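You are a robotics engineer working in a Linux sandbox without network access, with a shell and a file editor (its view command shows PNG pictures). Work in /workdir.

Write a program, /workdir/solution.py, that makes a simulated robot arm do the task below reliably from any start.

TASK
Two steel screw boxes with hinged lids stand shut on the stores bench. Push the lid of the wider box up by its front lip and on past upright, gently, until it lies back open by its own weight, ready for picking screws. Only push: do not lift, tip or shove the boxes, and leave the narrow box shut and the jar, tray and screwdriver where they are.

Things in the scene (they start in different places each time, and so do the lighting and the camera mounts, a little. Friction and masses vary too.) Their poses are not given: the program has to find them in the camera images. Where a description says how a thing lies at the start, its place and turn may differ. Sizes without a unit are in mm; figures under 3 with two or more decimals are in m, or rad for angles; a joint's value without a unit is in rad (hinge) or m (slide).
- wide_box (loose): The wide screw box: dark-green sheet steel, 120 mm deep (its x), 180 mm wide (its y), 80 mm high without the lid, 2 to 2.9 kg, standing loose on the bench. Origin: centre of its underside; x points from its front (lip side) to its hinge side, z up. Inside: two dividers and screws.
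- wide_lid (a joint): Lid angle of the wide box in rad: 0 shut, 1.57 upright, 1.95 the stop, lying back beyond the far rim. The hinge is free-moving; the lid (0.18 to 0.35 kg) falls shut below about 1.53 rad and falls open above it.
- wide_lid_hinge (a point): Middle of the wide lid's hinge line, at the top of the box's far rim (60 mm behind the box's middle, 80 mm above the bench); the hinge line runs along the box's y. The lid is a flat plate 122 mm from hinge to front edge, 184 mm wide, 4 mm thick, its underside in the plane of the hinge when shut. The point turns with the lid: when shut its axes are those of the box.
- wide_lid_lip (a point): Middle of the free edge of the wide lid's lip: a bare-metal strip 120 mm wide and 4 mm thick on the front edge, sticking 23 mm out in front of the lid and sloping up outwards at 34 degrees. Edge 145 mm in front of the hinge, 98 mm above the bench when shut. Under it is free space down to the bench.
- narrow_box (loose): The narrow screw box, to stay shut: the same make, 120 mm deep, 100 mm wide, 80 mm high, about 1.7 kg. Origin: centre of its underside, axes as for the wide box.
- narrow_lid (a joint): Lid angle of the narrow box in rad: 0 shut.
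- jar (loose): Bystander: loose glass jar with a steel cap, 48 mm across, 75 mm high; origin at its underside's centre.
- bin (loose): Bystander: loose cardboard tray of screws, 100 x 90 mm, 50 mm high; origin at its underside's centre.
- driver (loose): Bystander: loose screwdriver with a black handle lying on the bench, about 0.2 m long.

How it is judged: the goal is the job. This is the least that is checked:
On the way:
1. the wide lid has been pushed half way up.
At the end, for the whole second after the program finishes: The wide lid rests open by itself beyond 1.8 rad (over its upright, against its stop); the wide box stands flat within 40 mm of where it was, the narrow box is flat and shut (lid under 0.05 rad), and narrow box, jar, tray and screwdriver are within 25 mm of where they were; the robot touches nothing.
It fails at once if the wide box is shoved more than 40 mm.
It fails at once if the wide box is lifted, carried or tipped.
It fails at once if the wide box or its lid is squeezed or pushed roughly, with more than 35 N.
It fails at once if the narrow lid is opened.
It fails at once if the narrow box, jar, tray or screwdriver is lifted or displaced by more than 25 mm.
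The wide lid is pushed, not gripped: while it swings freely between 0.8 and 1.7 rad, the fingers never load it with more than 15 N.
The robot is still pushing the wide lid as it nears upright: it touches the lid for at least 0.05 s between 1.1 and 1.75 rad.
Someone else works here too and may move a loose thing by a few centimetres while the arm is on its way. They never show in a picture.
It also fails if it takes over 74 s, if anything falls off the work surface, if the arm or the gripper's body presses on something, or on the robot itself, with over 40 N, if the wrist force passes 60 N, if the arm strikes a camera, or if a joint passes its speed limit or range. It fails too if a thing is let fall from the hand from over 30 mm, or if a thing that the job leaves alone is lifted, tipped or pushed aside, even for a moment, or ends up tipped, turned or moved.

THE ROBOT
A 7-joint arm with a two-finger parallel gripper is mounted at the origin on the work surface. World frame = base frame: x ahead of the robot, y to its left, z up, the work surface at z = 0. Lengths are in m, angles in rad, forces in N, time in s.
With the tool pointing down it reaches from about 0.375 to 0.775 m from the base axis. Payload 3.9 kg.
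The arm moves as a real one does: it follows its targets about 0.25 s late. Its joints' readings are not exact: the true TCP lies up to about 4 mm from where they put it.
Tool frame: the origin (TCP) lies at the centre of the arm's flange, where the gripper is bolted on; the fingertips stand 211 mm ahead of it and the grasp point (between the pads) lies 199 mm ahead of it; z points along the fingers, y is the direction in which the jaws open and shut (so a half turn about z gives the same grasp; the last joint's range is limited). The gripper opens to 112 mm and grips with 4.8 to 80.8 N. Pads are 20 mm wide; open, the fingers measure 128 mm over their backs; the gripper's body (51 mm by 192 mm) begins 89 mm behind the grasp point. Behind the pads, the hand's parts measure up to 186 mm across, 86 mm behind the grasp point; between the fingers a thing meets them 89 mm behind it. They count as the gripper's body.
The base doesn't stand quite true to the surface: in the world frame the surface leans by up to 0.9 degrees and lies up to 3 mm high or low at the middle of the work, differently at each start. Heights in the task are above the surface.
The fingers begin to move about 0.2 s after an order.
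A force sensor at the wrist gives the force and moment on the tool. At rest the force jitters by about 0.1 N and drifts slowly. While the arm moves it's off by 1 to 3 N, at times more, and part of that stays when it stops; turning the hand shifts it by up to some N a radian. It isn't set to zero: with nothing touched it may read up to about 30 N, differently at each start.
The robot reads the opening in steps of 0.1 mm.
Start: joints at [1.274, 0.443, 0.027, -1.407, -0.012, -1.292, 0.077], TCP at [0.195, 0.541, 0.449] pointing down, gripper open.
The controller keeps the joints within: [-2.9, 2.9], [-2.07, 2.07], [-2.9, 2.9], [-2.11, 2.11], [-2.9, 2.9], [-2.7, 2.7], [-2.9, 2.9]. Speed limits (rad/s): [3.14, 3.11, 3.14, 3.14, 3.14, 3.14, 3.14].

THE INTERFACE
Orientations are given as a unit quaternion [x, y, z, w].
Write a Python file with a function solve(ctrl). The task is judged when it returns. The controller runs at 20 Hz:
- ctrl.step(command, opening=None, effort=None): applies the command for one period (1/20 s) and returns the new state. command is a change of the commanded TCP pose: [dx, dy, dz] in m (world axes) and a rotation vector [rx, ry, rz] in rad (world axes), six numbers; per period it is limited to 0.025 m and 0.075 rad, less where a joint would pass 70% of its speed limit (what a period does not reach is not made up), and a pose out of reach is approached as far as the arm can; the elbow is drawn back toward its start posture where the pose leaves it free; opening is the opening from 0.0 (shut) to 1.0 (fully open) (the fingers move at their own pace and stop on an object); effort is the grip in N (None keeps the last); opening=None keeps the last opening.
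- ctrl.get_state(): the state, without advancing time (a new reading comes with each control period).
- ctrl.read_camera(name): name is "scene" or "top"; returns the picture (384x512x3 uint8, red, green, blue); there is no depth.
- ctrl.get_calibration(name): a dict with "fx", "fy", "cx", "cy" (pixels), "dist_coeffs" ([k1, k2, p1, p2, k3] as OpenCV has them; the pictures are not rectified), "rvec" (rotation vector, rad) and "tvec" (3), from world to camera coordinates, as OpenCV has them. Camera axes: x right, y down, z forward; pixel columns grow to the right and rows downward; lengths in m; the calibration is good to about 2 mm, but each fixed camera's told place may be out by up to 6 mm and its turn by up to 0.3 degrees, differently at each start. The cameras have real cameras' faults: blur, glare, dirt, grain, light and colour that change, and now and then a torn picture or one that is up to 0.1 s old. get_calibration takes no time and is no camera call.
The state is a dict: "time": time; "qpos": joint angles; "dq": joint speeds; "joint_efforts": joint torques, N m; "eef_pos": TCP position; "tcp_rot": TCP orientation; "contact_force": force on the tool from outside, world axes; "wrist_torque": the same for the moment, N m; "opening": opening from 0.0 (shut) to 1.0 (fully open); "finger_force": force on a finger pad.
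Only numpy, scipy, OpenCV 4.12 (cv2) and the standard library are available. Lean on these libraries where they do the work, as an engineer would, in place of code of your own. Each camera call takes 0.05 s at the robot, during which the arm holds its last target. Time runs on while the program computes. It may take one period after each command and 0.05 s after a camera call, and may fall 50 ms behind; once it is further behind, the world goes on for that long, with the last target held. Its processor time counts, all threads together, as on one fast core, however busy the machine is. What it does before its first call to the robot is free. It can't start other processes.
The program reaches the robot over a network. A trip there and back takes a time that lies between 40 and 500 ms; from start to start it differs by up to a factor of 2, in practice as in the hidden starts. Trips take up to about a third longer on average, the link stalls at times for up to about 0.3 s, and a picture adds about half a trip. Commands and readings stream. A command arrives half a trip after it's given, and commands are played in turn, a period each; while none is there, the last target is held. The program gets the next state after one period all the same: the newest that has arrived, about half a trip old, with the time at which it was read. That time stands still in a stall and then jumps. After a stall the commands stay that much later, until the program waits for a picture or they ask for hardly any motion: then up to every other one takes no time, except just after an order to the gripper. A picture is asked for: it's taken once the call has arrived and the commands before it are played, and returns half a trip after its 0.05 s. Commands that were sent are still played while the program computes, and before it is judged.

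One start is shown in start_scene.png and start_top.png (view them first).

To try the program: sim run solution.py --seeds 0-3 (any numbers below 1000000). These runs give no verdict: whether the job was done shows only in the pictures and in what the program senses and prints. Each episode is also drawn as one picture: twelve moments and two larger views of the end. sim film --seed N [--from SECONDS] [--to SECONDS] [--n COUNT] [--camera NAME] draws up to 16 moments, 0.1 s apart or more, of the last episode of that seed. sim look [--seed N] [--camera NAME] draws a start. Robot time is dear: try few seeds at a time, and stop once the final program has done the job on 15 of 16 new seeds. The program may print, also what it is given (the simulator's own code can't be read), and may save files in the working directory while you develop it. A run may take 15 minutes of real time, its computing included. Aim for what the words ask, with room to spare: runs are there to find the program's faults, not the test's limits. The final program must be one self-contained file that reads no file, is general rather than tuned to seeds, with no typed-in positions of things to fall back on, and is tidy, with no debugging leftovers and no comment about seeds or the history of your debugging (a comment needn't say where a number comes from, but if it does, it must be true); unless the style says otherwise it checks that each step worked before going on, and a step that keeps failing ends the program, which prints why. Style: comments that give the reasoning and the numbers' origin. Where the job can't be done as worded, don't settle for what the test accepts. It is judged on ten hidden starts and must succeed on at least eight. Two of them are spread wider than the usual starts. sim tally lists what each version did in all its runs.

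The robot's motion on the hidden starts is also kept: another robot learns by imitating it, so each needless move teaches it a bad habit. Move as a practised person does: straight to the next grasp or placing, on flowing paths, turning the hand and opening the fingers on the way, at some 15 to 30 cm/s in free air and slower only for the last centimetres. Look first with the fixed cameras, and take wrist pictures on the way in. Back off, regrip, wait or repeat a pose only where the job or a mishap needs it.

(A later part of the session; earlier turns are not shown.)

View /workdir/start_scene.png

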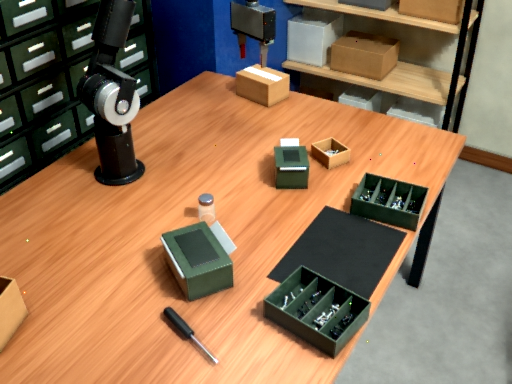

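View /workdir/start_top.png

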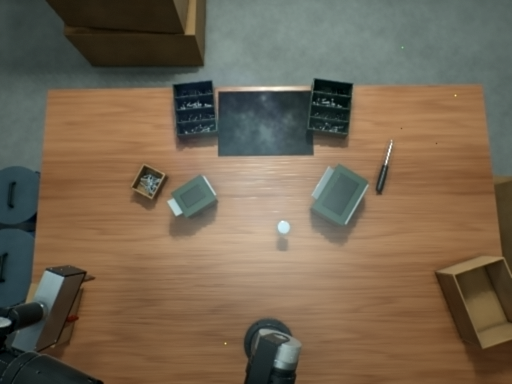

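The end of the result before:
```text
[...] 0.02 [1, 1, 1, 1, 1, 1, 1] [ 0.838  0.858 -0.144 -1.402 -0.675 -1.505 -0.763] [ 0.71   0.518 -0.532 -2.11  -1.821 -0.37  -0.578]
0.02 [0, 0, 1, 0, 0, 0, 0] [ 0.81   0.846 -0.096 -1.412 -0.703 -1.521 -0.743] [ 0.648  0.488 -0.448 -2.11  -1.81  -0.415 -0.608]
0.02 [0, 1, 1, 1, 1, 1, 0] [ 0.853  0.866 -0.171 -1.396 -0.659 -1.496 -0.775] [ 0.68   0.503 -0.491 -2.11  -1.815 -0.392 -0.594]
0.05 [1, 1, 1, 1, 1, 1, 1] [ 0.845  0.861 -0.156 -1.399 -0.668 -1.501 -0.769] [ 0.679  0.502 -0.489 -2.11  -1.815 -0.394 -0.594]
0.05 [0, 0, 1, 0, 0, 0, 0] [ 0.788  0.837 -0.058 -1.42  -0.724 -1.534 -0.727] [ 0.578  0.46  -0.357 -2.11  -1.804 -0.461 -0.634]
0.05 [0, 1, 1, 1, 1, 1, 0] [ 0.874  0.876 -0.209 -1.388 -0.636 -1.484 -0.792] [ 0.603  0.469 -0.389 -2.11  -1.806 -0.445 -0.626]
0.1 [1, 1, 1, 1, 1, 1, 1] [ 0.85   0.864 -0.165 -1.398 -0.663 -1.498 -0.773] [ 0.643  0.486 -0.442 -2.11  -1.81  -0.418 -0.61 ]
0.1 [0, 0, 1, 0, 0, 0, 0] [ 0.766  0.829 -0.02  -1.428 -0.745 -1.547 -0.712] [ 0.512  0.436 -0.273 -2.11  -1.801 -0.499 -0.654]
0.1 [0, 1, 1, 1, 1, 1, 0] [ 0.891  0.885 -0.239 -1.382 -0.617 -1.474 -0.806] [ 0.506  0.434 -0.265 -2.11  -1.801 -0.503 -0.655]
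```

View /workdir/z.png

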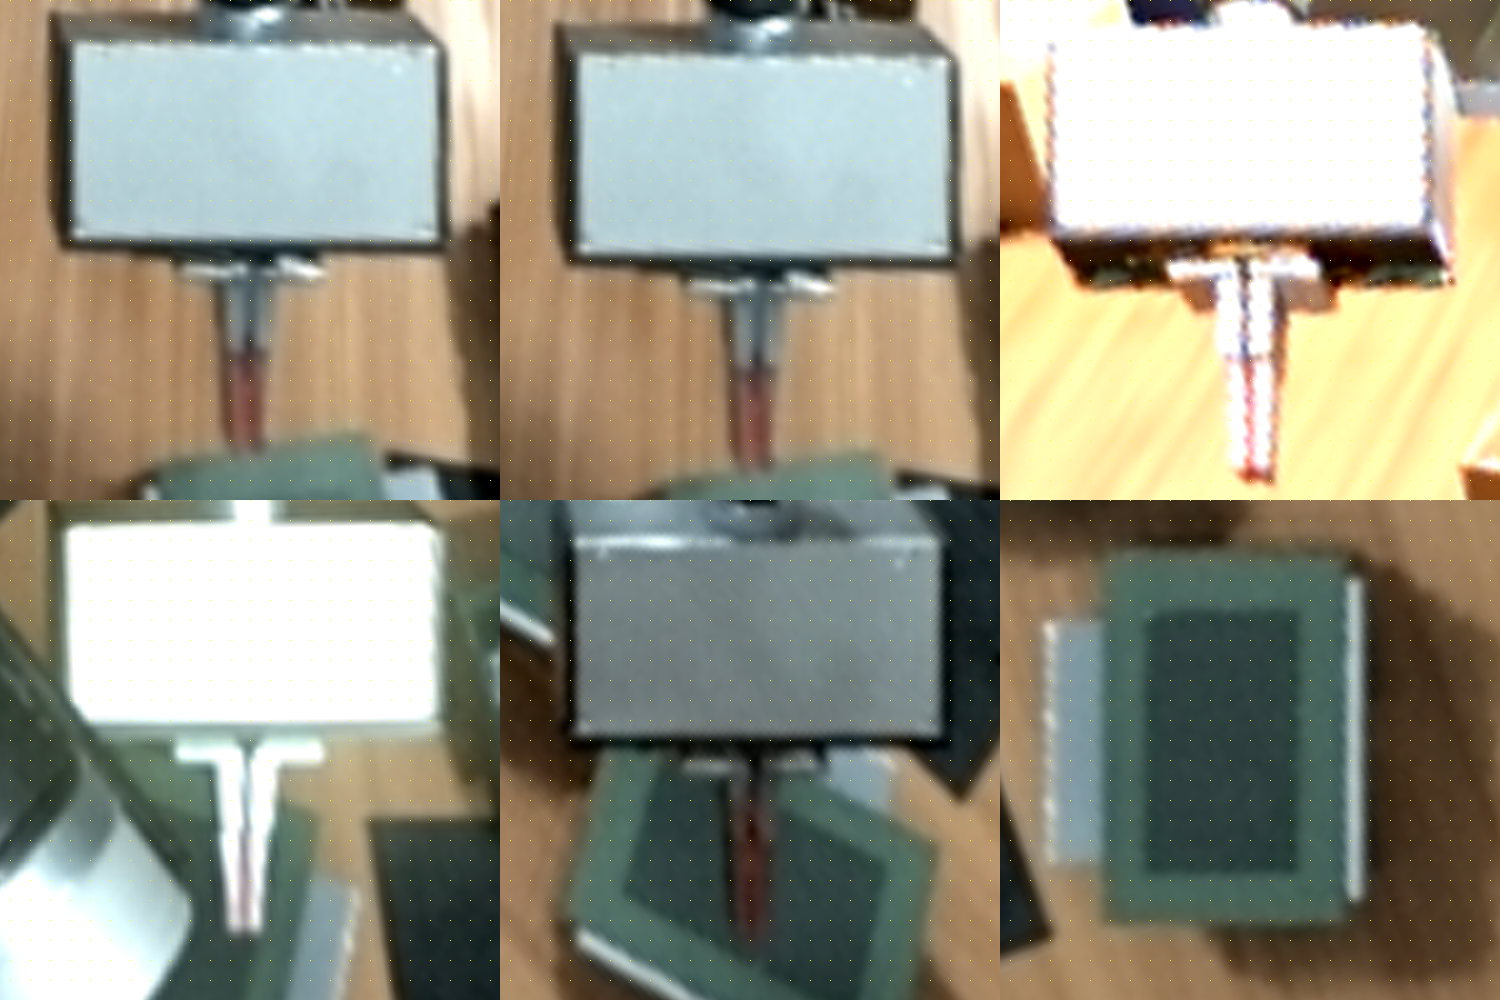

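```bash
cd /workdir; cat > rect2.py <<'E'
import pickle,numpy as np,cv2
from scipy.spatial.transform import Rotation as R
d=pickle.load(open('data/ident.pkl','rb'))
def proj(c,P): return cv2.projectPoints(P.reshape(-1,3),c['rvec'],c['tvec'],np.array([[c['fx'],0,c['cx']],[0,c['fy'],c['cy']],[0,0,1]]),c['dist_coeffs'])[0].reshape(P.shape[:-1]+(2,)).astype('f')
def ray(c,px):
    K=np.array([[c['fx'],0,c['cx']],[0,c['fy'],c['cy']],[0,0,1]]);r=cv2.Rodrigues(c['rvec'])[0]
    return -r.T@c['tvec'], r.T@np.r_[cv2.undistortPoints(np.array([[px]],float),K,c['dist_coeffs'])[0,0],1]
def back(c,px,z):
    o,v=ray(c,px);return o+v*(z-o[2])/v[2]
out=[]
X,Y=np.meshgrid(np.arange(-250,250)*.0005,np.arange(-250,250)*.0005)
for px,z,a in(((237.5,166),.084,195),((259.5,228),.075,0),((158,158),.05,-8),((338,101),.06,-8)):
    c=back(d['cal']['top'],px,z);print(c)
    P=np.stack([X,Y,0*X],-1)@R.from_euler('z',np.radians(a)).as_matrix().T+c
    out.append(cv2.remap(d['pics'][0][0],proj(d['cal']['top'],P),None,cv2.INTER_CUBIC))
out.append(cv2.remap(d['pics'][0][1],proj(d['cal']['scene'],P),None,cv2.INTER_CUBIC))
out.append(cv2.remap(d['pics'][0][1],proj(d['cal']['scene'],P-[0,0,.06]),None,cv2.INTER_CUBIC))
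out=[(255*(o/255)**.6).astype('u1') for o in out]
for o in out: o[10::20,10::20]=(255,255,0)
cv2.imwrite('z.png',np.vstack([np.hstack(out[:3]),np.hstack(out[3:])])[...,::-1])
E
python3 rect2.py
```

View /workdir/z.png

```text
[0.58915659 0.10359339 0.084     ]
[0.37803805 0.02298732 0.075     ]
[0.62048512 0.39241867 0.05      ]
[ 0.84413737 -0.25234498  0.06      ]
```

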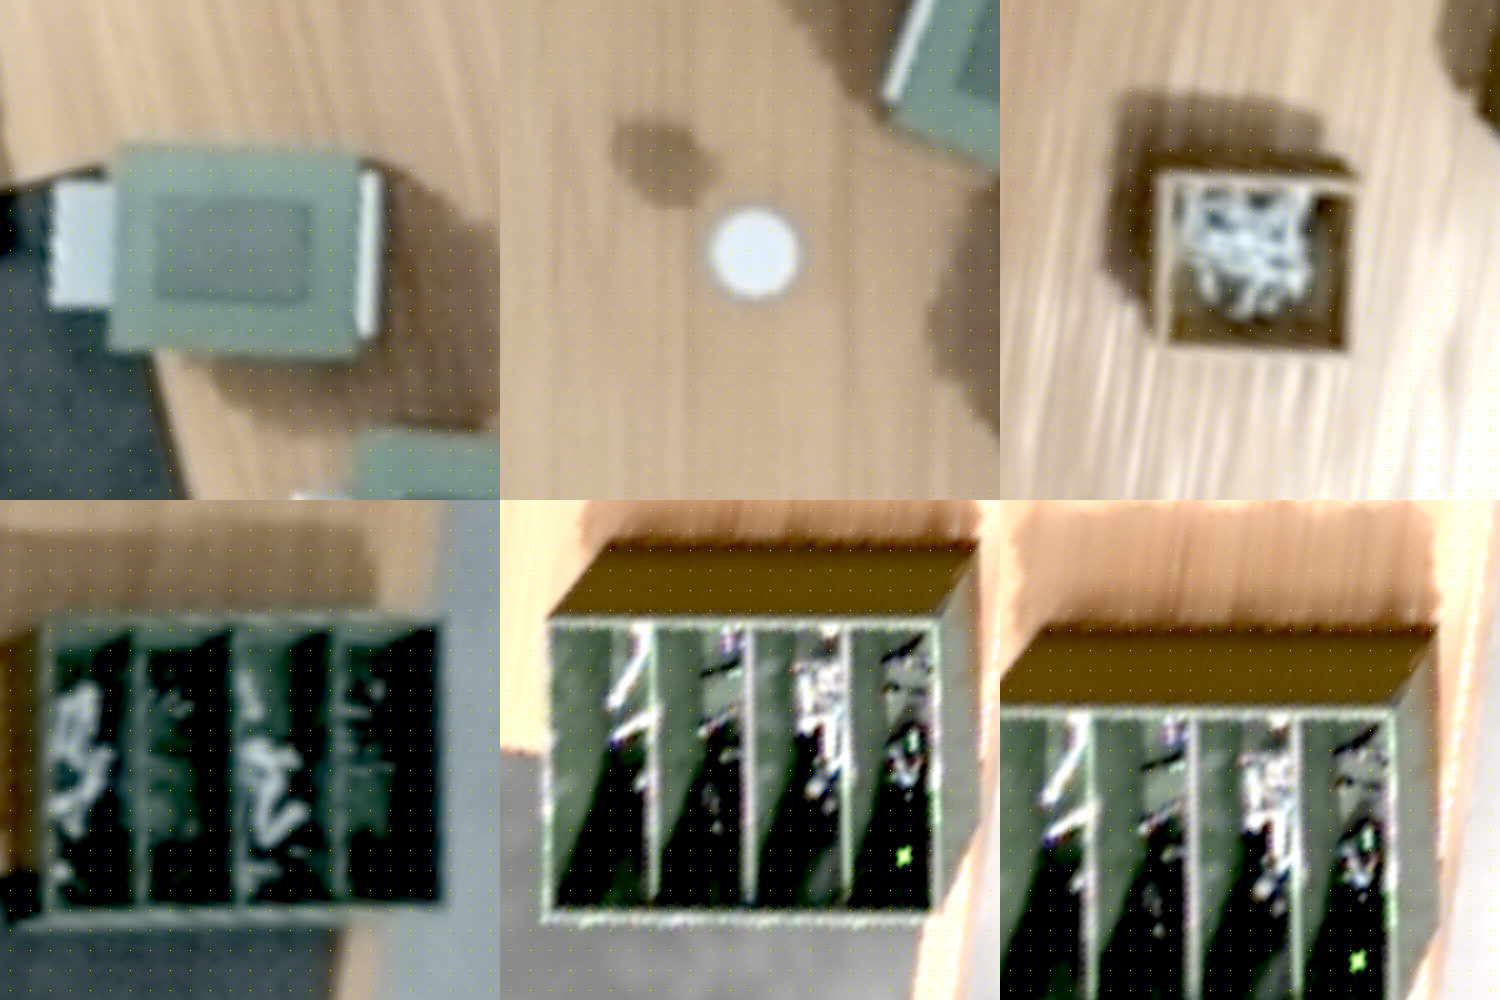

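```bash
cd /workdir; cat > solution.py <<'E'
"""Open the wide screw box by pushing its lid up by the lip.

The shut fingers serve as one rod. They are straight, so they can only lift the lip if
the hand leans well over. Leaning straight out from the lip is out of reach when the lip
faces the robot or away from it; the hand then leans sideways and comes in under the
lip's end. Either way it keeps one attitude and carries the lip round the hinge.

  1. Find the boxes and the jar in the top picture, and choose how to lean the hand.
  2. Fly to a hover just short of the lip and look again. Things may have been moved,
     and with hand and lid in one picture the errors of camera and arm cancel.
  3. Slip under the lip, follow its arc past upright, draw back.
  4. See that the lid lies open; if it is shut, start again.

Units are m, rad, s and N. A thing's pose is (x, y, yaw) on the bench.
"""
from collections import namedtuple
from itertools import product

import cv2
import numpy as np
from scipy.optimize import minimize
from scipy.spatial.transform import Rotation

cv2.setNumThreads(1)  # processor time is summed over threads, so more gain nothing

PERIOD = 0.05
UP = np.array([0.0, 0.0, 1.0])

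# From the task sheet, in the box's frame (x from lip to hinge).
HINGE = np.array([0.060, 0.0, 0.080])
LID_FRONT, LID_TOP, LID_STOP = -0.062, 0.084, 1.95
LIP_EDGE, LIP_HEIGHT, LIP_HALF, LIP_SLOPE = -0.085, 0.098, 0.060, np.radians(34)

# From the task sheet, in the tool frame: the shut fingertips form a 20 x 16 mm rod.
TIP, TIP_HALF_X, TIP_HALF_Y = 0.211, 0.010, 0.008
BODY_HALF_X, BODY_HALF_Y, BODY_END = 0.0255, 0.096, 0.110

# Joint axes and the link after each joint, fitted to logged joint angles and TCP poses
# (worst residual 0.2 mm). The limits and the start posture are from the task sheet.
AXES = np.array([[0, 0, 1], [0, 1, 0], [0, 0, 1], [0, -1, 0],
                 [0, 0, 1], [0, -1, 0], [0, 0, 1]], float)
LINKS = np.array([[0, 0.0764, 0.2766], [0, 0, 0.4656], [0, -0.0688, 0], [0, 0, 0.3868],
                  [0, -0.0464, 0], [0, 0, 0.1406], [0, 0, 0]])
LIMITS = np.array([2.9, 2.07, 2.9, 2.11, 2.9, 2.7, 2.9])
POSTURE = np.array([1.274, 0.443, 0.027, -1.407, -0.012, -1.292, 0.077])

# The lip overhangs from 122 to 146 mm out from the hinge. Pushing at 131 mm leaves 9 mm
# to the lid's edge and 15 mm before the lip would slip off.
PUSH_RADIUS = 0.131
# Room under the lip going in: the bench may be 3 mm off and lean, the arm 4 mm off.
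HEADROOM = 0.010
# The lid falls open from 1.53 rad; the rest is 22 mm of spare travel.
PUSH_END = 1.70
# The lid needs under 2 N and the sensor strays by some 3 N in motion; more is a snag.
SNAG_FORCE = 9.0
CLEARANCE = 0.025  # wanted between the hand and a bystander
FREE_SPEED, NEAR_SPEED, PUSH_SPEED, TOUCH_SPEED = 0.28, 0.15, 0.11, 0.045
ACCELERATION = 0.5
TURN_SPEED = 0.9  # well under the 1.5 rad/s at which commands are clipped
TRIES = 3


class Failure(Exception):
    """A step that cannot be made to work; the message says why."""


# ---------------------------------------------------------------- geometry

def yaw_matrix(yaw):
    return Rotation.from_rotvec(yaw * UP).as_matrix()


def to_world(pose, points):
    return points @ yaw_matrix(pose[2]).T + [pose[0], pose[1], 0.0]


def bezier(start, control, end, count):
    t = np.linspace(0, 1, count).reshape((-1,) + (1,) * np.ndim(end))
    return (1 - t) ** 2 * start + 2 * t * (1 - t) * control + t ** 2 * end


def outline(*polylines):
    """Cut polylines into pieces about a pixel (3 mm) long: array (piece, end, xyz)."""
    pieces = []
    for line in map(np.array, polylines):
        for a, b in zip(line[:-1], line[1:]):
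            knots = np.linspace(a, b, max(2, round(np.linalg.norm(b - a) / 0.003) + 1))
            pieces.append(np.stack([knots[:-1], knots[1:]], axis=1))
    return np.concatenate(pieces)


def rectangle(x0, x1, half, z):
    return [(x0, -half, z), (x0, half, z), (x1, half, z), (x1, -half, z), (x0, -half, z)]


def lip_line(half):
    return [(LID_FRONT, -half, LID_TOP), (LIP_EDGE, -half, LIP_HEIGHT),
            (LIP_EDGE, half, LIP_HEIGHT), (LID_FRONT, half, LID_TOP)]


def shut_lid(half, lip_half):
    """Plate, lip and the dark panel on top, whose size was measured in top pictures."""
    return outline(rectangle(LID_FRONT, HINGE[0], half, LID_TOP), lip_line(lip_half),
                   rectangle(-0.041, 0.037, half - 0.026, LID_TOP))


def open_box():
    """The wide box's rim, and its lid lying back against the stop."""
    lid = outline(rectangle(LID_FRONT, HINGE[0], 0.092, HINGE[2]), lip_line(LIP_HALF))
    swing = Rotation.from_rotvec([0, LID_STOP, 0]).as_matrix()
    return np.concatenate([(lid - HINGE) @ swing.T + HINGE,
                           outline(rectangle(-0.060, 0.060, 0.090, HINGE[2]))])


# edges: what the top camera sees, lying about `level` above the bench; yaws: how many
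# turns to try; low, high: corners of a bounding block. The narrow lip (62 mm) and the
# jar's cap (45 mm) were measured in top pictures. The trays and the screwdriver are not
# listed: they are under 60 mm high, and the fingers only go that low right at the lip.
Thing = namedtuple("Thing", "edges level yaws low high")
THINGS = {
    "wide box": Thing(shut_lid(0.092, LIP_HALF), LID_TOP, 60,
                      (-0.087, -0.092, 0), (0.067, 0.092, 0.100)),
    "narrow box": Thing(shut_lid(0.052, 0.031), LID_TOP, 48,
                        (-0.087, -0.052, 0), (0.067, 0.052, 0.100)),
    "jar": Thing(outline([(0.0225 * np.cos(a), 0.0225 * np.sin(a), 0.075)
                          for a in np.linspace(0, 2 * np.pi, 41)]), 0.075, 1,
                 (-0.024, -0.024, 0), (0.024, 0.024, 0.075)),
}
OPEN_BOX = open_box()


# ---------------------------------------------------------------- arm

def kinematics(q):
    """For postures (n, 7): the links' ends (n, 7, 3), tool rotations and Jacobians."""
    rot, end = np.tile(np.eye(3), (len(q), 1, 1)), np.zeros((len(q), 3))
    ends, axes = [end], []
    for angle, axis, link in zip(q.T, AXES, LINKS):
        axes.append(rot @ axis)
        rot = rot @ Rotation.from_rotvec(angle[:, None] * axis).as_matrix()
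        ends.append(ends[-1] + rot @ link)
    ends, axes = np.stack(ends, axis=1), np.stack(axes, axis=1)
    jacobian = np.concatenate([np.cross(axes, ends[:, -1:] - ends[:, :-1]), axes], axis=2)
    return ends[:, 1:], rot @ yaw_matrix(np.pi), jacobian.transpose(0, 2, 1)


def follow(q, position, rot):
    """Predict the postures the controller takes from q to nearby TCP poses.

    Like the controller, this spends the spare joint on nearing the start posture.
    Also returns by how much each position is missed.
    """
    for _ in range(3):
        ends, now, jac = kinematics(q)
        turn = Rotation.from_matrix(rot @ now.transpose(0, 2, 1)).as_rotvec()
        error = np.hstack([position - ends[:, -1], turn])[..., None]
        pull = 0.3 * (POSTURE - q)[..., None]
        jac_t = jac.transpose(0, 2, 1)
        step = jac_t @ np.linalg.solve(jac @ jac_t + 1e-4 * np.eye(6), error - jac @ pull)
        q = q + np.clip(pull + step, -0.5, 0.5)[..., 0]
    return q, np.linalg.norm(position - kinematics(q)[0][:, -1], axis=1)


def arm_balls(q):
    """Balls that cover arm and hand: centres (n, k, 3) and radii, judged from pictures."""
    ends, rot, _ = kinematics(q)
    shoulder, elbow, forearm, wrist, knuckle, flange, _ = ends.transpose(1, 0, 2)

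    def hand(y, z):
        return flange + rot @ [0, y, z]

    rods = [(shoulder, elbow, 0.060, 7), (elbow, forearm, 0.085, 2),
            (forearm, wrist, 0.050, 8), (wrist, knuckle, 0.055, 2),
            (knuckle, flange, 0.030, 4), (hand(0, 0.12), hand(0, 0.20), 0.016, 5),
            (hand(-0.072, 0.025), hand(0.072, 0.025), 0.040, 4),
            (hand(-0.072, 0.080), hand(0.072, 0.080), 0.040, 4)]
    centres = np.concatenate([np.linspace(a, b, n, axis=1) for a, b, _, n in rods], axis=1)
    return centres, np.concatenate([np.full(n, radius) for _, _, radius, n in rods])


def tool_pose(state):
    """Where the fingertips are, and the tool's rotation matrix."""
    rot = Rotation.from_quat(state["tcp_rot"]).as_matrix()
    return state["eef_pos"] + TIP * rot[:, 2], rot


class Arm:
    """Streams fingertip paths; commands are increments, so it keeps their sum."""

    def __init__(self, ctrl):
        self.ctrl = ctrl
        self.tip, self.rot = tool_pose(ctrl.get_state())

    def step(self, tip, rot):
        shift = tip - self.tip - TIP * (rot[:, 2] - self.rot[:, 2])
        turn = Rotation.from_matrix(rot @ self.rot.T).as_rotvec()
        self.tip, self.rot = tip, rot
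        return self.ctrl.step(np.r_[shift, turn], opening=0.0, effort=10.0)

    def glide(self, path, speed, end_rot=None, force_limit=np.inf):
        """Run along a path from rest to rest, turning evenly to end_rot on the way.

        speed is a cap for the whole path or for each point. Returns None when done, or
        the way back to the start if the force has changed by more than force_limit.
        """
        start_rot = self.rot
        turn = np.zeros(3) if end_rot is None else \
            Rotation.from_matrix(end_rot @ start_rot.T).as_rotvec()
        gaps = np.linalg.norm(np.diff(path, axis=0), axis=1) + 1e-6
        along = np.r_[0, np.cumsum(gaps)]
        caps = np.minimum(speed * np.ones(len(path)),
                          TURN_SPEED * along[-1] / (np.linalg.norm(turn) + 1e-6))
        caps[[0, -1]] = 0
        # The highest speed at each point from which every cap can still be met.
        speeds = np.sqrt((caps ** 2 + 2 * ACCELERATION * abs(along - along[:, None])).min(1))
        times = np.r_[0, np.cumsum(2 * gaps / (speeds[:-1] + speeds[1:]))]
        travel = np.cumsum(np.interp(np.arange(PERIOD / 2, times[-1], PERIOD), times, speeds)
                           + 1e-6)
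        zero = np.array(self.ctrl.get_state()["contact_force"])
        trail = [self.tip] * 2
        for share in travel / travel[-1:]:
            trail.append(np.array([np.interp(share * along[-1], along, c) for c in path.T]))
            state = self.step(trail[-1],
                              Rotation.from_rotvec(share * turn).as_matrix() @ start_rot)
            if np.linalg.norm(state["contact_force"] - zero) > force_limit:
                return np.array(trail[::-1])
        return None

    def settle(self):
        """Sit out the arm's 0.25 s lag, so that a picture shows the hand at rest."""
        for _ in range(5):
            self.step(self.tip, self.rot)

    def arrived(self):
        """Is the hand where it was sent? If not, go on from where it is."""
        tip, rot = tool_pose(self.ctrl.get_state())
        if np.linalg.norm(tip - self.tip) < 0.008:
            return True
        self.tip, self.rot = tip, rot
        return False


# ---------------------------------------------------------------- seeing

MATCH = 0.35  # least edge score that counts as a sighting
CELL = 0.004  # grid of the coarse search, a little over a pixel


class Camera:
    def __init__(self, ctrl, name):
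        cal = ctrl.get_calibration(name)
        self.ctrl, self.name = ctrl, name
        self.matrix = np.array([[cal["fx"], 0, cal["cx"]], [0, cal["fy"], cal["cy"]], [0, 0, 1]])
        self.rvec, self.tvec, self.distortion = (
            np.array(cal[key], float) for key in ("rvec", "tvec", "dist_coeffs"))
        self.place = -Rotation.from_rotvec(self.rvec).inv().apply(self.tvec)

    def project(self, points):
        pixels, _ = cv2.projectPoints(points.reshape(-1, 3), self.rvec, self.tvec,
                                      self.matrix, self.distortion)
        return pixels.reshape(points.shape[:-1] + (2,)).astype(np.float32)

    def hidden(self, q, points):
        """Which points (m, 3) or (n, m, 3) the arm hides in postures q (n, 7)."""
        centres, radii = arm_balls(q)
        centres, rays = centres - self.place, points - self.place
        reach = np.linalg.norm(rays, axis=-1, keepdims=True)
        depth = (rays / reach) @ centres.transpose(0, 2, 1)
        miss_squared = (centres ** 2).sum(-1)[:, None] - depth ** 2
        return ((miss_squared < radii ** 2) & (depth < reach - radii)).any(-1)

    def look(self):
        image = self.ctrl.read_camera(self.name)
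        return View(self, image, self.ctrl.get_state())


def edge_field(image, blur):
    """Edge direction per pixel as (cos, sin) of twice its angle, times a strength 0..1.

    Light and colour change from start to start, but the edges' directions do not.
    Doubling the angle makes it irrelevant which side of an edge is the brighter one.
    """
    image = cv2.GaussianBlur(image, (0, 0), blur)
    gx = cv2.Scharr(image, -1, 1, 0, scale=1 / 32)
    gy = cv2.Scharr(image, -1, 0, 1, scale=1 / 32)
    xx, yy, xy = (gx * gx).sum(2), (gy * gy).sum(2), (gx * gy).sum(2)
    size = np.sqrt(xx + yy) + 1e-6
    grain = 1.5 * np.median(size) + 0.004  # most pixels show no edge, just wood and noise
    return np.dstack([yy - xx, -2 * xy]) / (size * (size + grain))[..., None]


def doubled_direction(pieces):
    step = pieces[..., 1, :] - pieces[..., 0, :]
    angle = 2 * np.arctan2(step[..., 1], step[..., 0])
    return np.stack([np.cos(angle), np.sin(angle)], axis=-1)


class View:
    """One picture, with the arm's state when it was taken."""

    def __init__(self, camera, image, state):
        self.camera, self.state = camera, state
        self.image = np.sqrt(image.astype(np.float32) / 255)  # lifts the dark boxes' edges
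        self.field = edge_field(self.image, 0.6)

    def visible(self, pieces):
        return ~self.camera.hidden(np.array([self.state["qpos"]]), pieces.mean(1))[0]

    def score(self, pieces):
        """How well edges in the picture run along world pieces: 0 by chance, at most 1."""
        pixels = self.camera.project(pieces)
        seen = cv2.remap(self.field, pixels.mean(1)[None], None, cv2.INTER_CUBIC)[0]
        return float((seen * doubled_direction(pixels)).sum(1).mean())

    def refine(self, edges, pose):
        """Polish a pose on the edges the arm does not hide: (score, pose)."""
        shown = self.visible(to_world(pose, edges))
        if shown.mean() < 0.4:
            return 0.0, pose
        edges, unit = edges[shown], np.array([0.003, 0.003, 0.04])  # about a pixel each
        fit = minimize(lambda x: -self.score(to_world(pose + x * unit, edges)), np.zeros(3),
                       method="Nelder-Mead",
                       options=dict(initial_simplex=np.eye(4, 3), xatol=0.1, fatol=0.01))
        return -fit.fun, pose + fit.x * unit

    def find(self, thing, centre, spread, taken=()):
        """Search centre +- spread, away from the places taken: (score, pose)."""
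        margin = int(np.linalg.norm(thing.edges[..., :2], axis=-1).max() / CELL) + 2
        xs, ys = (c + CELL * np.arange(-n, n + 1)
                  for c, n in zip(centre, (np.array(spread) / CELL).astype(int) + margin))
        # A true-to-scale plan view at the thing's level; its pixel map is smooth enough
        # to be projected at every fourth cell or so and interpolated.
        coarse = [np.interp((np.arange(len(a) // 4) + 0.5) * len(a) / (len(a) // 4) - 0.5,
                            np.arange(len(a)), a) for a in (xs, ys)]
        grid = np.stack(np.meshgrid(*coarse, [thing.level]), axis=-1)[:, :, 0]
        pixel_map = cv2.resize(self.camera.project(grid), (len(xs), len(ys)))
        field = edge_field(cv2.remap(self.image, pixel_map, None, cv2.INTER_LINEAR), 0.8)
        xs, ys = np.meshgrid(xs[margin:-margin], ys[margin:-margin])
        free = np.ones(xs.shape, np.uint8)
        for x, y, _ in taken:
            free[np.hypot(xs - x, ys - y) < 0.07] = 0
        peaks = []
        for yaw in np.linspace(0, 2 * np.pi, thing.yaws, endpoint=False):
            pieces = to_world((0, 0, yaw), thing.edges)
            column, row = np.round(pieces.mean(1)[:, :2].T / CELL).astype(int) + margin
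            template = np.zeros((2 * margin + 1, 2 * margin + 1, 2), np.float32)
            np.add.at(template, (row, column), doubled_direction(pieces))
            _, value, _, (i, j) = cv2.minMaxLoc(
                cv2.matchTemplate(field, template, cv2.TM_CCORR), free)
            peaks.append((value, xs[j, i], ys[j, i], yaw))
        # Only the lip tells a box's front from its back, so try each peak both ways.
        fits = [self.refine(thing.edges, np.array([x, y, yaw + flip]))
                for _, x, y, yaw in sorted(peaks)[-2:] for flip in (0, np.pi)]
        return max(fits, key=lambda fit: fit[0])

    def hand_offset(self):
        """How far the hand appears from where the joints put it; None if it isn't seen."""
        tip, rot = tool_pose(self.state)
        marks = hand_marks(tip, rot)
        marks = marks[self.visible(marks)]
        if len(marks) < len(HAND_EDGES) / 2:
            return None

        def misfit(shift):
            return -self.score(marks + [*shift, 0])

        # Camera place (6 mm), turn (0.3 degrees at 1.1 m) and arm (4 mm) add up to 16 mm.
        start = min(product(np.arange(-0.016, 0.017, 0.002), repeat=2), key=misfit)
        fit = minimize(misfit, start, method="Nelder-Mead",
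                       options=dict(initial_simplex=start + 0.001 * np.eye(3, 2), fatol=0.01))
        return np.r_[fit.x, 0] if -fit.fun > MATCH else None


# The bright side plate of the gripper's body and the shut fingers' outline, in the tool
# frame, measured in top pictures.
HAND_EDGES = outline(
    [(BODY_HALF_X, y, z) for z, y, _ in rectangle(-0.001, 0.097, 0.092, 0)],
    [(TIP_HALF_X, -0.014, 0.130), (TIP_HALF_X, -TIP_HALF_Y, TIP),
     (TIP_HALF_X, TIP_HALF_Y, TIP), (TIP_HALF_X, 0.014, 0.130)])


def hand_marks(tip, rot):
    """HAND_EDGES in the world, on whichever side of the hand faces up."""
    return (HAND_EDGES * [np.sign(rot[2, 0]), 1, 1] - TIP * UP) @ rot.T + tip


def survey(view, known):
    """Poses of the things seen. Known ones are sought within 80 mm of where they were,
    the others all over the bench in front of the robot, as far as it reaches."""
    seen = {}
    for name, thing in THINGS.items():
        centre, spread = (known[name][:2], (0.08, 0.08)) if name in known \
            else ((0.53, 0.0), (0.27, 0.46))
        score, pose = view.find(thing, centre, spread, seen.values())
        if score > MATCH:
            seen[name] = pose
    return seen


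def lid_is_open(cameras, box):
    """Does the box look open rather than shut? The next camera is asked only in doubt."""
    for camera in cameras * 2:
        view = camera.look()
        opened = view.refine(OPEN_BOX, box)[0]
        shut = view.find(THINGS["wide box"], box[:2], (0.05, 0.05))[0]
        if max(opened, shut) > 0.8 * MATCH and abs(opened - shut) > 0.05:
            return opened > shut
    raise Failure("neither camera shows whether the lid is open")


# ---------------------------------------------------------------- planning

# A way to do the push, in the box's frame: the hand's rotation, fingertip paths (entry
# from the hover to under the lip, then the arc), and how much less it is liked.
Push = namedtuple("Push", "rot entry arc cost")


def design_push(side, lean, across, flip):
    """The push with the hand leaning `lean` from upright, `side` round from the box's
    front, meeting the lip `across` from its middle; None if it would need to go too low.
    """
    out = np.array([-np.cos(side), np.sin(side), 0])
    back = np.sin(lean) * out + np.cos(lean) * UP  # from the tips toward the flange
    upper = np.sin(lean) * UP - np.cos(lean) * out  # normal of the rod's upper face
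    level = np.cross(UP, out)
    rot = np.column_stack([np.cross(flip * level, -back), flip * level, -back])

    # The nose is the end of the upper face; its corner nearest the box does the pushing.
    nose = np.array([-TIP_HALF_Y * abs(np.sin(side)), across, 0])
    face = np.array([HINGE + nose + [-PUSH_RADIUS, 0, 0] + s * back + t * level
                     for s in np.arange(0, 0.08, 0.001) for t in (-TIP_HALF_Y, 0, TIP_HALF_Y)])
    x, _, z = face[(face[:, 0] > LIP_EDGE) & (abs(face[:, 1]) < LIP_HALF)].T
    # The nose's height over the hinge when the face first meets the lip's underside.
    meets = (HINGE[2] + (LID_FRONT - x) * np.tan(LIP_SLOPE) - z).min()
    if meets < -0.008:  # lower would take the fingers well below the trays' rims
        return None

    angle = np.linspace((meets - HEADROOM) / PUSH_RADIUS, PUSH_END, 90)
    arc = HINGE + nose - TIP_HALF_X * upper + PUSH_RADIUS * np.column_stack(
        [-np.cos(angle), 0 * angle, np.sin(angle)])
    # A lip that rides on the face, above the nose, would creep toward its free edge as
    # the lid turns, so the arc sinks by 6 mm over its first radian.
    arc[:, 2] -= 0.006 * np.clip(angle, 0, 1)
    # At the hover the fingers clear every lip by 20 mm, should one have been moved there.
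    hover = arc[0] + 0.050 * out
    hover[2] = LIP_HEIGHT + 0.030
    entry = bezier(hover, arc[0] + 0.055 * back, arc[0], 30)
    # Straight from the front and in the middle leaves the most room for error.
    cost = 0.6 * abs(side) + 4 * abs(across) + 2 * abs(lean - np.radians(55))
    return Push(rot, entry, arc, cost)


# At a lean of 55 degrees the rod lies almost parallel to the 34 degree lip.
PUSHES = list(filter(None, (design_push(*choice) for choice in product(
    np.radians([-85, -75, -60, -45, -30, -15, 0, 15, 30, 45, 60, 75, 85]),
    np.radians([45, 55]), (-0.046, -0.025, 0, 0.025, 0.046), (1, -1)))))

# Points on the fingers and on the body's front face, from the fingertips in tool axes.
HAND_POINTS = np.array(
    list(product((-TIP_HALF_X, TIP_HALF_X), (-0.011, 0.011), np.linspace(-0.09, 0, 7)))
    + list(product((-BODY_HALF_X, BODY_HALF_X), np.linspace(-BODY_HALF_Y, BODY_HALF_Y, 9),
                   (BODY_END - TIP,))))


def clearance(push, poses):
    """Least distance from the hand to a bystander on the way in, up to CLEARANCE."""
    points = to_world(poses["wide box"], push.entry[::-7, None] + HAND_POINTS @ push.rot.T)
    least = CLEARANCE
    for name in poses.keys() - {"wide box"}:
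        x, y, yaw = poses[name]
        local = (points - [x, y, 0]) @ yaw_matrix(yaw)
        outside = local - np.clip(local, THINGS[name].low, THINGS[name].high)
        least = min(least, np.linalg.norm(outside, axis=-1).min())
    return least


def flight(start, end, count):
    """A path that keeps its height at first and then sinks onto its end."""
    control = 0.25 * start + 0.75 * end
    control[..., 2] = np.maximum(start[2], end[..., 2])
    return bezier(start, control, end, count)


def choose_push(state, poses, camera):
    """Play every push through on the arm's model and take the most comfortable one."""
    box = poses["wide box"]
    tip, rot = tool_pose(state)
    rots = yaw_matrix(box[2]) @ np.array([push.rot for push in PUSHES])
    hovers = to_world(box, np.array([push.entry[0] for push in PUSHES]))
    arcs = to_world(box, np.stack([push.arc[[0, 30, 60, -1]] for push in PUSHES], axis=1))
    turns = Rotation.from_matrix(rots @ rot.T).as_rotvec()

    legs = 8
    postures, missed = [np.tile(state["qpos"], (len(PUSHES), 1))], 0
    for k, tips in enumerate([*flight(tip, hovers, legs + 1)[1:], *arcs], start=1):
        now = Rotation.from_rotvec(min(k / legs, 1) * turns).as_matrix() @ rot
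        q, miss = follow(postures[-1], tips - TIP * now[:, :, 2], now)
        postures.append(q)
        missed = np.maximum(missed, miss)
    postures = np.array(postures)

    # Room to the joints' limits, and to the straight elbow and straight wrist at which
    # the arm would whip round (both joints are negative in the start posture).
    room = np.min([(LIMITS - abs(postures)).min(2), -postures[..., 3] - 0.35,
                   -postures[..., 5] - 0.30], axis=(0, 1))
    gap = np.array([clearance(push, poses) for push in PUSHES])
    lid = to_world(box, THINGS["wide box"].edges[::8, 0])
    marks = np.array([hand_marks(*pose)[::12, 0] for pose in zip(hovers, rots)])
    unseen = sum(camera.hidden(postures[legs], points).mean(1) for points in (lid, marks))
    travel = np.linalg.norm(postures[legs] - postures[0], axis=1)

    # Weighted so that room, clearance and a free view count for more than a short way.
    cost = (np.array([push.cost for push in PUSHES]) + 0.5 * travel + 6 * unseen
            + 6 * np.clip(1 - room / 0.3, 0, 1) ** 2 + 10 * (1 - gap / CLEARANCE))
    cost[(missed > 0.003) | (room < 0.02) | (gap < 0.005)] = np.inf
    if np.isinf(cost.min()):
        raise Failure("no way under the lip is both in reach and clear of the bystanders")
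    return PUSHES[cost.argmin()]


# ---------------------------------------------------------------- the job

def locate(camera, known, hand=False):
    """Look until the wide box, and the hand if asked, is seen: (poses, hand offset).

    A bystander that the arm hides keeps its known pose.
    """
    for _ in range(TRIES):
        view = camera.look()
        seen = survey(view, known)
        offset = view.hand_offset() if hand else np.zeros(3)
        if "wide box" in seen and offset is not None:
            return {**known, **seen}, offset
    raise Failure("the top camera does not show the "
                  + ("hand" if "wide box" in seen else "shut wide box"))


def line_up(arm, camera, poses):
    """Fly to the hover and see that the plan still holds: (push, poses, hand offset)."""
    for _ in range(TRIES + 1):
        push = choose_push(arm.ctrl.get_state(), poses, camera)
        box, gap = poses["wide box"], clearance(push, poses)
        arm.glide(flight(arm.tip, to_world(box, push.entry[0]), 80), FREE_SPEED,
                  yaw_matrix(box[2]) @ push.rot)
        arm.settle()
        poses, offset = locate(camera, poses, hand=True)
        # The entry takes up a few mm; more means that something was moved meanwhile.
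        drift = to_world(poses["wide box"], push.arc[0]) - to_world(box, push.arc[0])
        if arm.arrived() and np.linalg.norm(drift) < 0.006 \
                and clearance(push, poses) > 0.6 * gap:
            return push, poses, offset
    raise Failure("could not line up: things keep moving, or the arm misses the hover")


def push_lid(arm, push, box, offset):
    """Go in under the lip, carry it past upright and draw back; back out of a snag."""
    path = to_world(box, np.vstack([push.entry, push.arc[1:]])) - offset
    index, under = np.arange(len(path)), len(push.entry)
    path += np.clip(1 - index / 12, 0, 1)[:, None] * (arm.tip - path[0])
    # Slow for the last 2 cm in and until the lip is carried, and again toward upright,
    # so that the lid is tipped over and not thrown.
    speed = np.interp(index, [0, under - 6, under + 6, under + 18, len(path) - 28, len(path) - 12],
                      [NEAR_SPEED, TOUCH_SPEED, TOUCH_SPEED, PUSH_SPEED, PUSH_SPEED, TOUCH_SPEED])
    way_back = arm.glide(path, speed, force_limit=SNAG_FORCE)
    if way_back is not None:
        print("The fingers met more than the lid's weight; backing out.")
        arm.glide(way_back, PUSH_SPEED)
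        return
    arm.glide(np.linspace(arm.tip, arm.tip - 0.05 * arm.rot[:, 2], 20), NEAR_SPEED)


def solve(ctrl):
    top, scene = Camera(ctrl, "top"), Camera(ctrl, "scene")
    arm = Arm(ctrl)
    try:
        poses = {}
        for _ in range(TRIES):
            poses, _ = locate(top, poses)
            push, poses, offset = line_up(arm, top, poses)
            push_lid(arm, push, poses["wide box"], offset)
            if lid_is_open([top, scene], poses["wide box"]):
                print("The wide lid lies open.")
                return
            print("The wide lid is still shut.")
        raise Failure(f"the lid did not open in {TRIES} pushes")
    except Failure as reason:
        print("Giving up:", reason)
E
cat > offline.py <<'E'
import pickle,time,numpy as np,cv2,solution as S
np.set_printoptions(suppress=True,precision=3,linewidth=170)
d=pickle.load(open('data/ident.pkl','rb'))
class C:
    def get_calibration(s,n): return d['cal'][n]
cam=S.Camera(C(),'top');st=d['pics'][0][2];out=[]
def desc(p):
    b=-p.rot[:,2];return round(np.degrees(np.arctan2(b[1],-b[0]))),round(np.degrees(np.arccos(b[2]))),p.arc[0]
print(len(S.PUSHES))
for s in range(30):
    im=cv2.imread(f'looks/top_{s}.png');t=time.process_time();v=S.View(cam,im[...,::-1],st);seen={};sc=[]
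    for n,th in S.THINGS.items():
        a,p=v.find(th,(.53,0),(.27,.46),seen.values());seen[n]=p;sc.append(a)
        for x in cam.project(S.to_world(p,th.edges))[::2,0]: im[round(x[1]),round(x[0])]=(0,0,255) if n=='wide box' else (255,0,255)
    t1=time.process_time();p=S.choose_push(st,seen,cam)
    print(s,np.array(sc),seen['wide box'],desc(p),round(S.clearance(p,seen),3),round(t1-t,2),round(time.process_time()-t1,2));out.append(im[60:300,110:430])
cv2.imwrite('sheet.png',np.vstack([np.hstack(out[r*5:r*5+5]) for r in range(6)]))
for p in d['pics'][1:]: print(S.View(cam,p[0],p[2]).hand_offset())
E
OMP_NUM_THREADS=1 python3 offline.py
```

View /workdir/sheet.png

```text
180
0 [0.633 0.718 0.865] [0.495 0.232 0.03 ] (60, 55, array([-0.08 ,  0.005,  0.058])) 0.025 0.6 0.05
1 [0.689 0.66  0.85 ] [ 0.59  -0.068  1.138] (-30, 55, array([-0.08 , -0.049,  0.066])) 0.025 0.54 0.05
2 [0.696 0.574 0.812] [0.451 0.107 8.369] (0, 45, array([-0.078, -0.025,  0.065])) 0.018 0.55 0.05
3 [0.695 0.648 0.878] [ 0.536 -0.105  3.488] (-45, 45, array([-0.081,  0.041,  0.059])) 0.025 0.54 0.05
4 [0.649 0.645 0.865] [0.529 0.178 0.674] (-45, 45, array([-0.081,  0.041,  0.059])) 0.025 0.55 0.05
5 [0.718 0.678 0.772] [ 0.591 -0.144  1.791] (30, 55, array([-0.08 ,  0.003,  0.066])) 0.025 0.53 0.05
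6 [0.588 0.494 0.855] [0.55  0.189 5.129] (0, 55, array([-0.077,  0.   ,  0.068])) 0.025 0.52 0.05
7 [0.725 0.696 0.873] [ 0.55  -0.03   0.821] (-60, 55, array([-0.08 , -0.03 ,  0.058])) 0.025 0.54 0.05
8 [0.713 0.73  0.885] [0.54  0.247 6.208] (45, 55, array([-0.08 ,  0.004,  0.063])) 0.025 0.53 0.05
9 [0.64  0.532 0.699] [ 0.573 -0.05   4.692] (0, 45, array([-0.078,  0.   ,  0.065])) 0.018 0.55 0.05
10 [0.687 0.588 0.842] [0.573 0.189 5.087] (0, 55, array([-0.077,  0.   ,  0.068])) 0.025 0.53 0.05
11 [0.708 0.562 0.862] [0.448 0.145 4.662] (0, 55, array([-0.077,  0.   ,  0.068])) 0.025 0.55 0.05
12 [0.601 0.703 0.887] [ 0.489 -0.229  1.3  ] (0, 45, array([-0.078, -0.046,  0.065])) 0.025 0.56 0.05
13 [0.594 0.486 0.859] [ 0.482 -0.096  1.281] (-30, 55, array([-0.08 , -0.049,  0.066])) 0.025 0.55 0.05
14 [0.689 0.651 0.889] [ 0.519 -0.047  7.64 ] (-15, 55, array([-0.079, -0.047,  0.067])) 0.025 0.53 0.05
15 [0.755 0.642 0.917] [0.559 0.194 4.488] (-30, 55, array([-0.08 , -0.003,  0.066])) 0.025 0.54 0.05
16 [0.672 0.521 0.784] [ 0.603 -0.117  4.155] (-15, 55, array([-0.079, -0.001,  0.067])) 0.025 0.53 0.05
17 [0.689 0.664 0.876] [0.578 0.06  5.208] (0, 55, array([-0.077,  0.   ,  0.068])) 0.025 0.53 0.05
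18 [0.684 0.638 0.891] [ 0.598 -0.133  0.429] (-60, 55, array([-0.081, -0.051,  0.064])) 0.025 0.54 0.05
19 [0.759 0.68  0.81 ] [ 0.578 -0.11   3.633] (-45, 55, array([-0.08 , -0.004,  0.063])) 0.025 0.55 0.05
20 [0.685 0.645 0.885] [ 0.489 -0.196  4.71 ] (15, 55, array([-0.079,  0.001,  0.067])) 0.025 0.55 0.05
21 [0.739 0.693 0.827] [0.578 0.213 5.371] (0, 55, array([-0.077,  0.   ,  0.068])) 0.025 0.54 0.05
22 [0.718 0.692 0.833] [ 0.596 -0.112  5.902] (60, 55, array([-0.08 ,  0.005,  0.058])) 0.025 0.54 0.05
23 [0.754 0.649 0.899] [0.517 0.297 6.121] (30, 55, array([-0.08 ,  0.028,  0.066])) 0.025 0.5 0.05
24 [0.679 0.668 0.895] [ 0.476 -0.093  4.447] (0, 45, array([-0.078, -0.025,  0.065])) 0.018 0.5 0.05
25 [0.648 0.599 0.798] [0.538 0.087 1.235] (-45, 55, array([-0.08 , -0.004,  0.063])) 0.025 0.53 0.05
26 [0.697 0.652 0.882] [0.627 0.097 7.005] (-30, 45, array([-0.081, -0.004,  0.063])) 0.025 0.56 0.05
27 [0.72  0.624 0.883] [ 0.518 -0.158  4.822] (15, 55, array([-0.079, -0.045,  0.067])) 0.025 0.53 0.05
28 [0.702 0.683 0.893] [0.564 0.14  2.611] (45, 55, array([-0.08 , -0.042,  0.063])) 0.025 0.54 0.05
29 [0.729 0.647 0.904] [0.483 0.136 6.59 ] (85, 55, array([-0.079,  0.052,  0.059])) 0.025 0.53 0.05
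[ 0.001 -0.003  0.   ]
[ 0.002 -0.004  0.   ]
[ 0.005 -0.003  0.   ]
[ 0.002 -0.006  0.   ]
[ 0.002 -0.007  0.   ]
```

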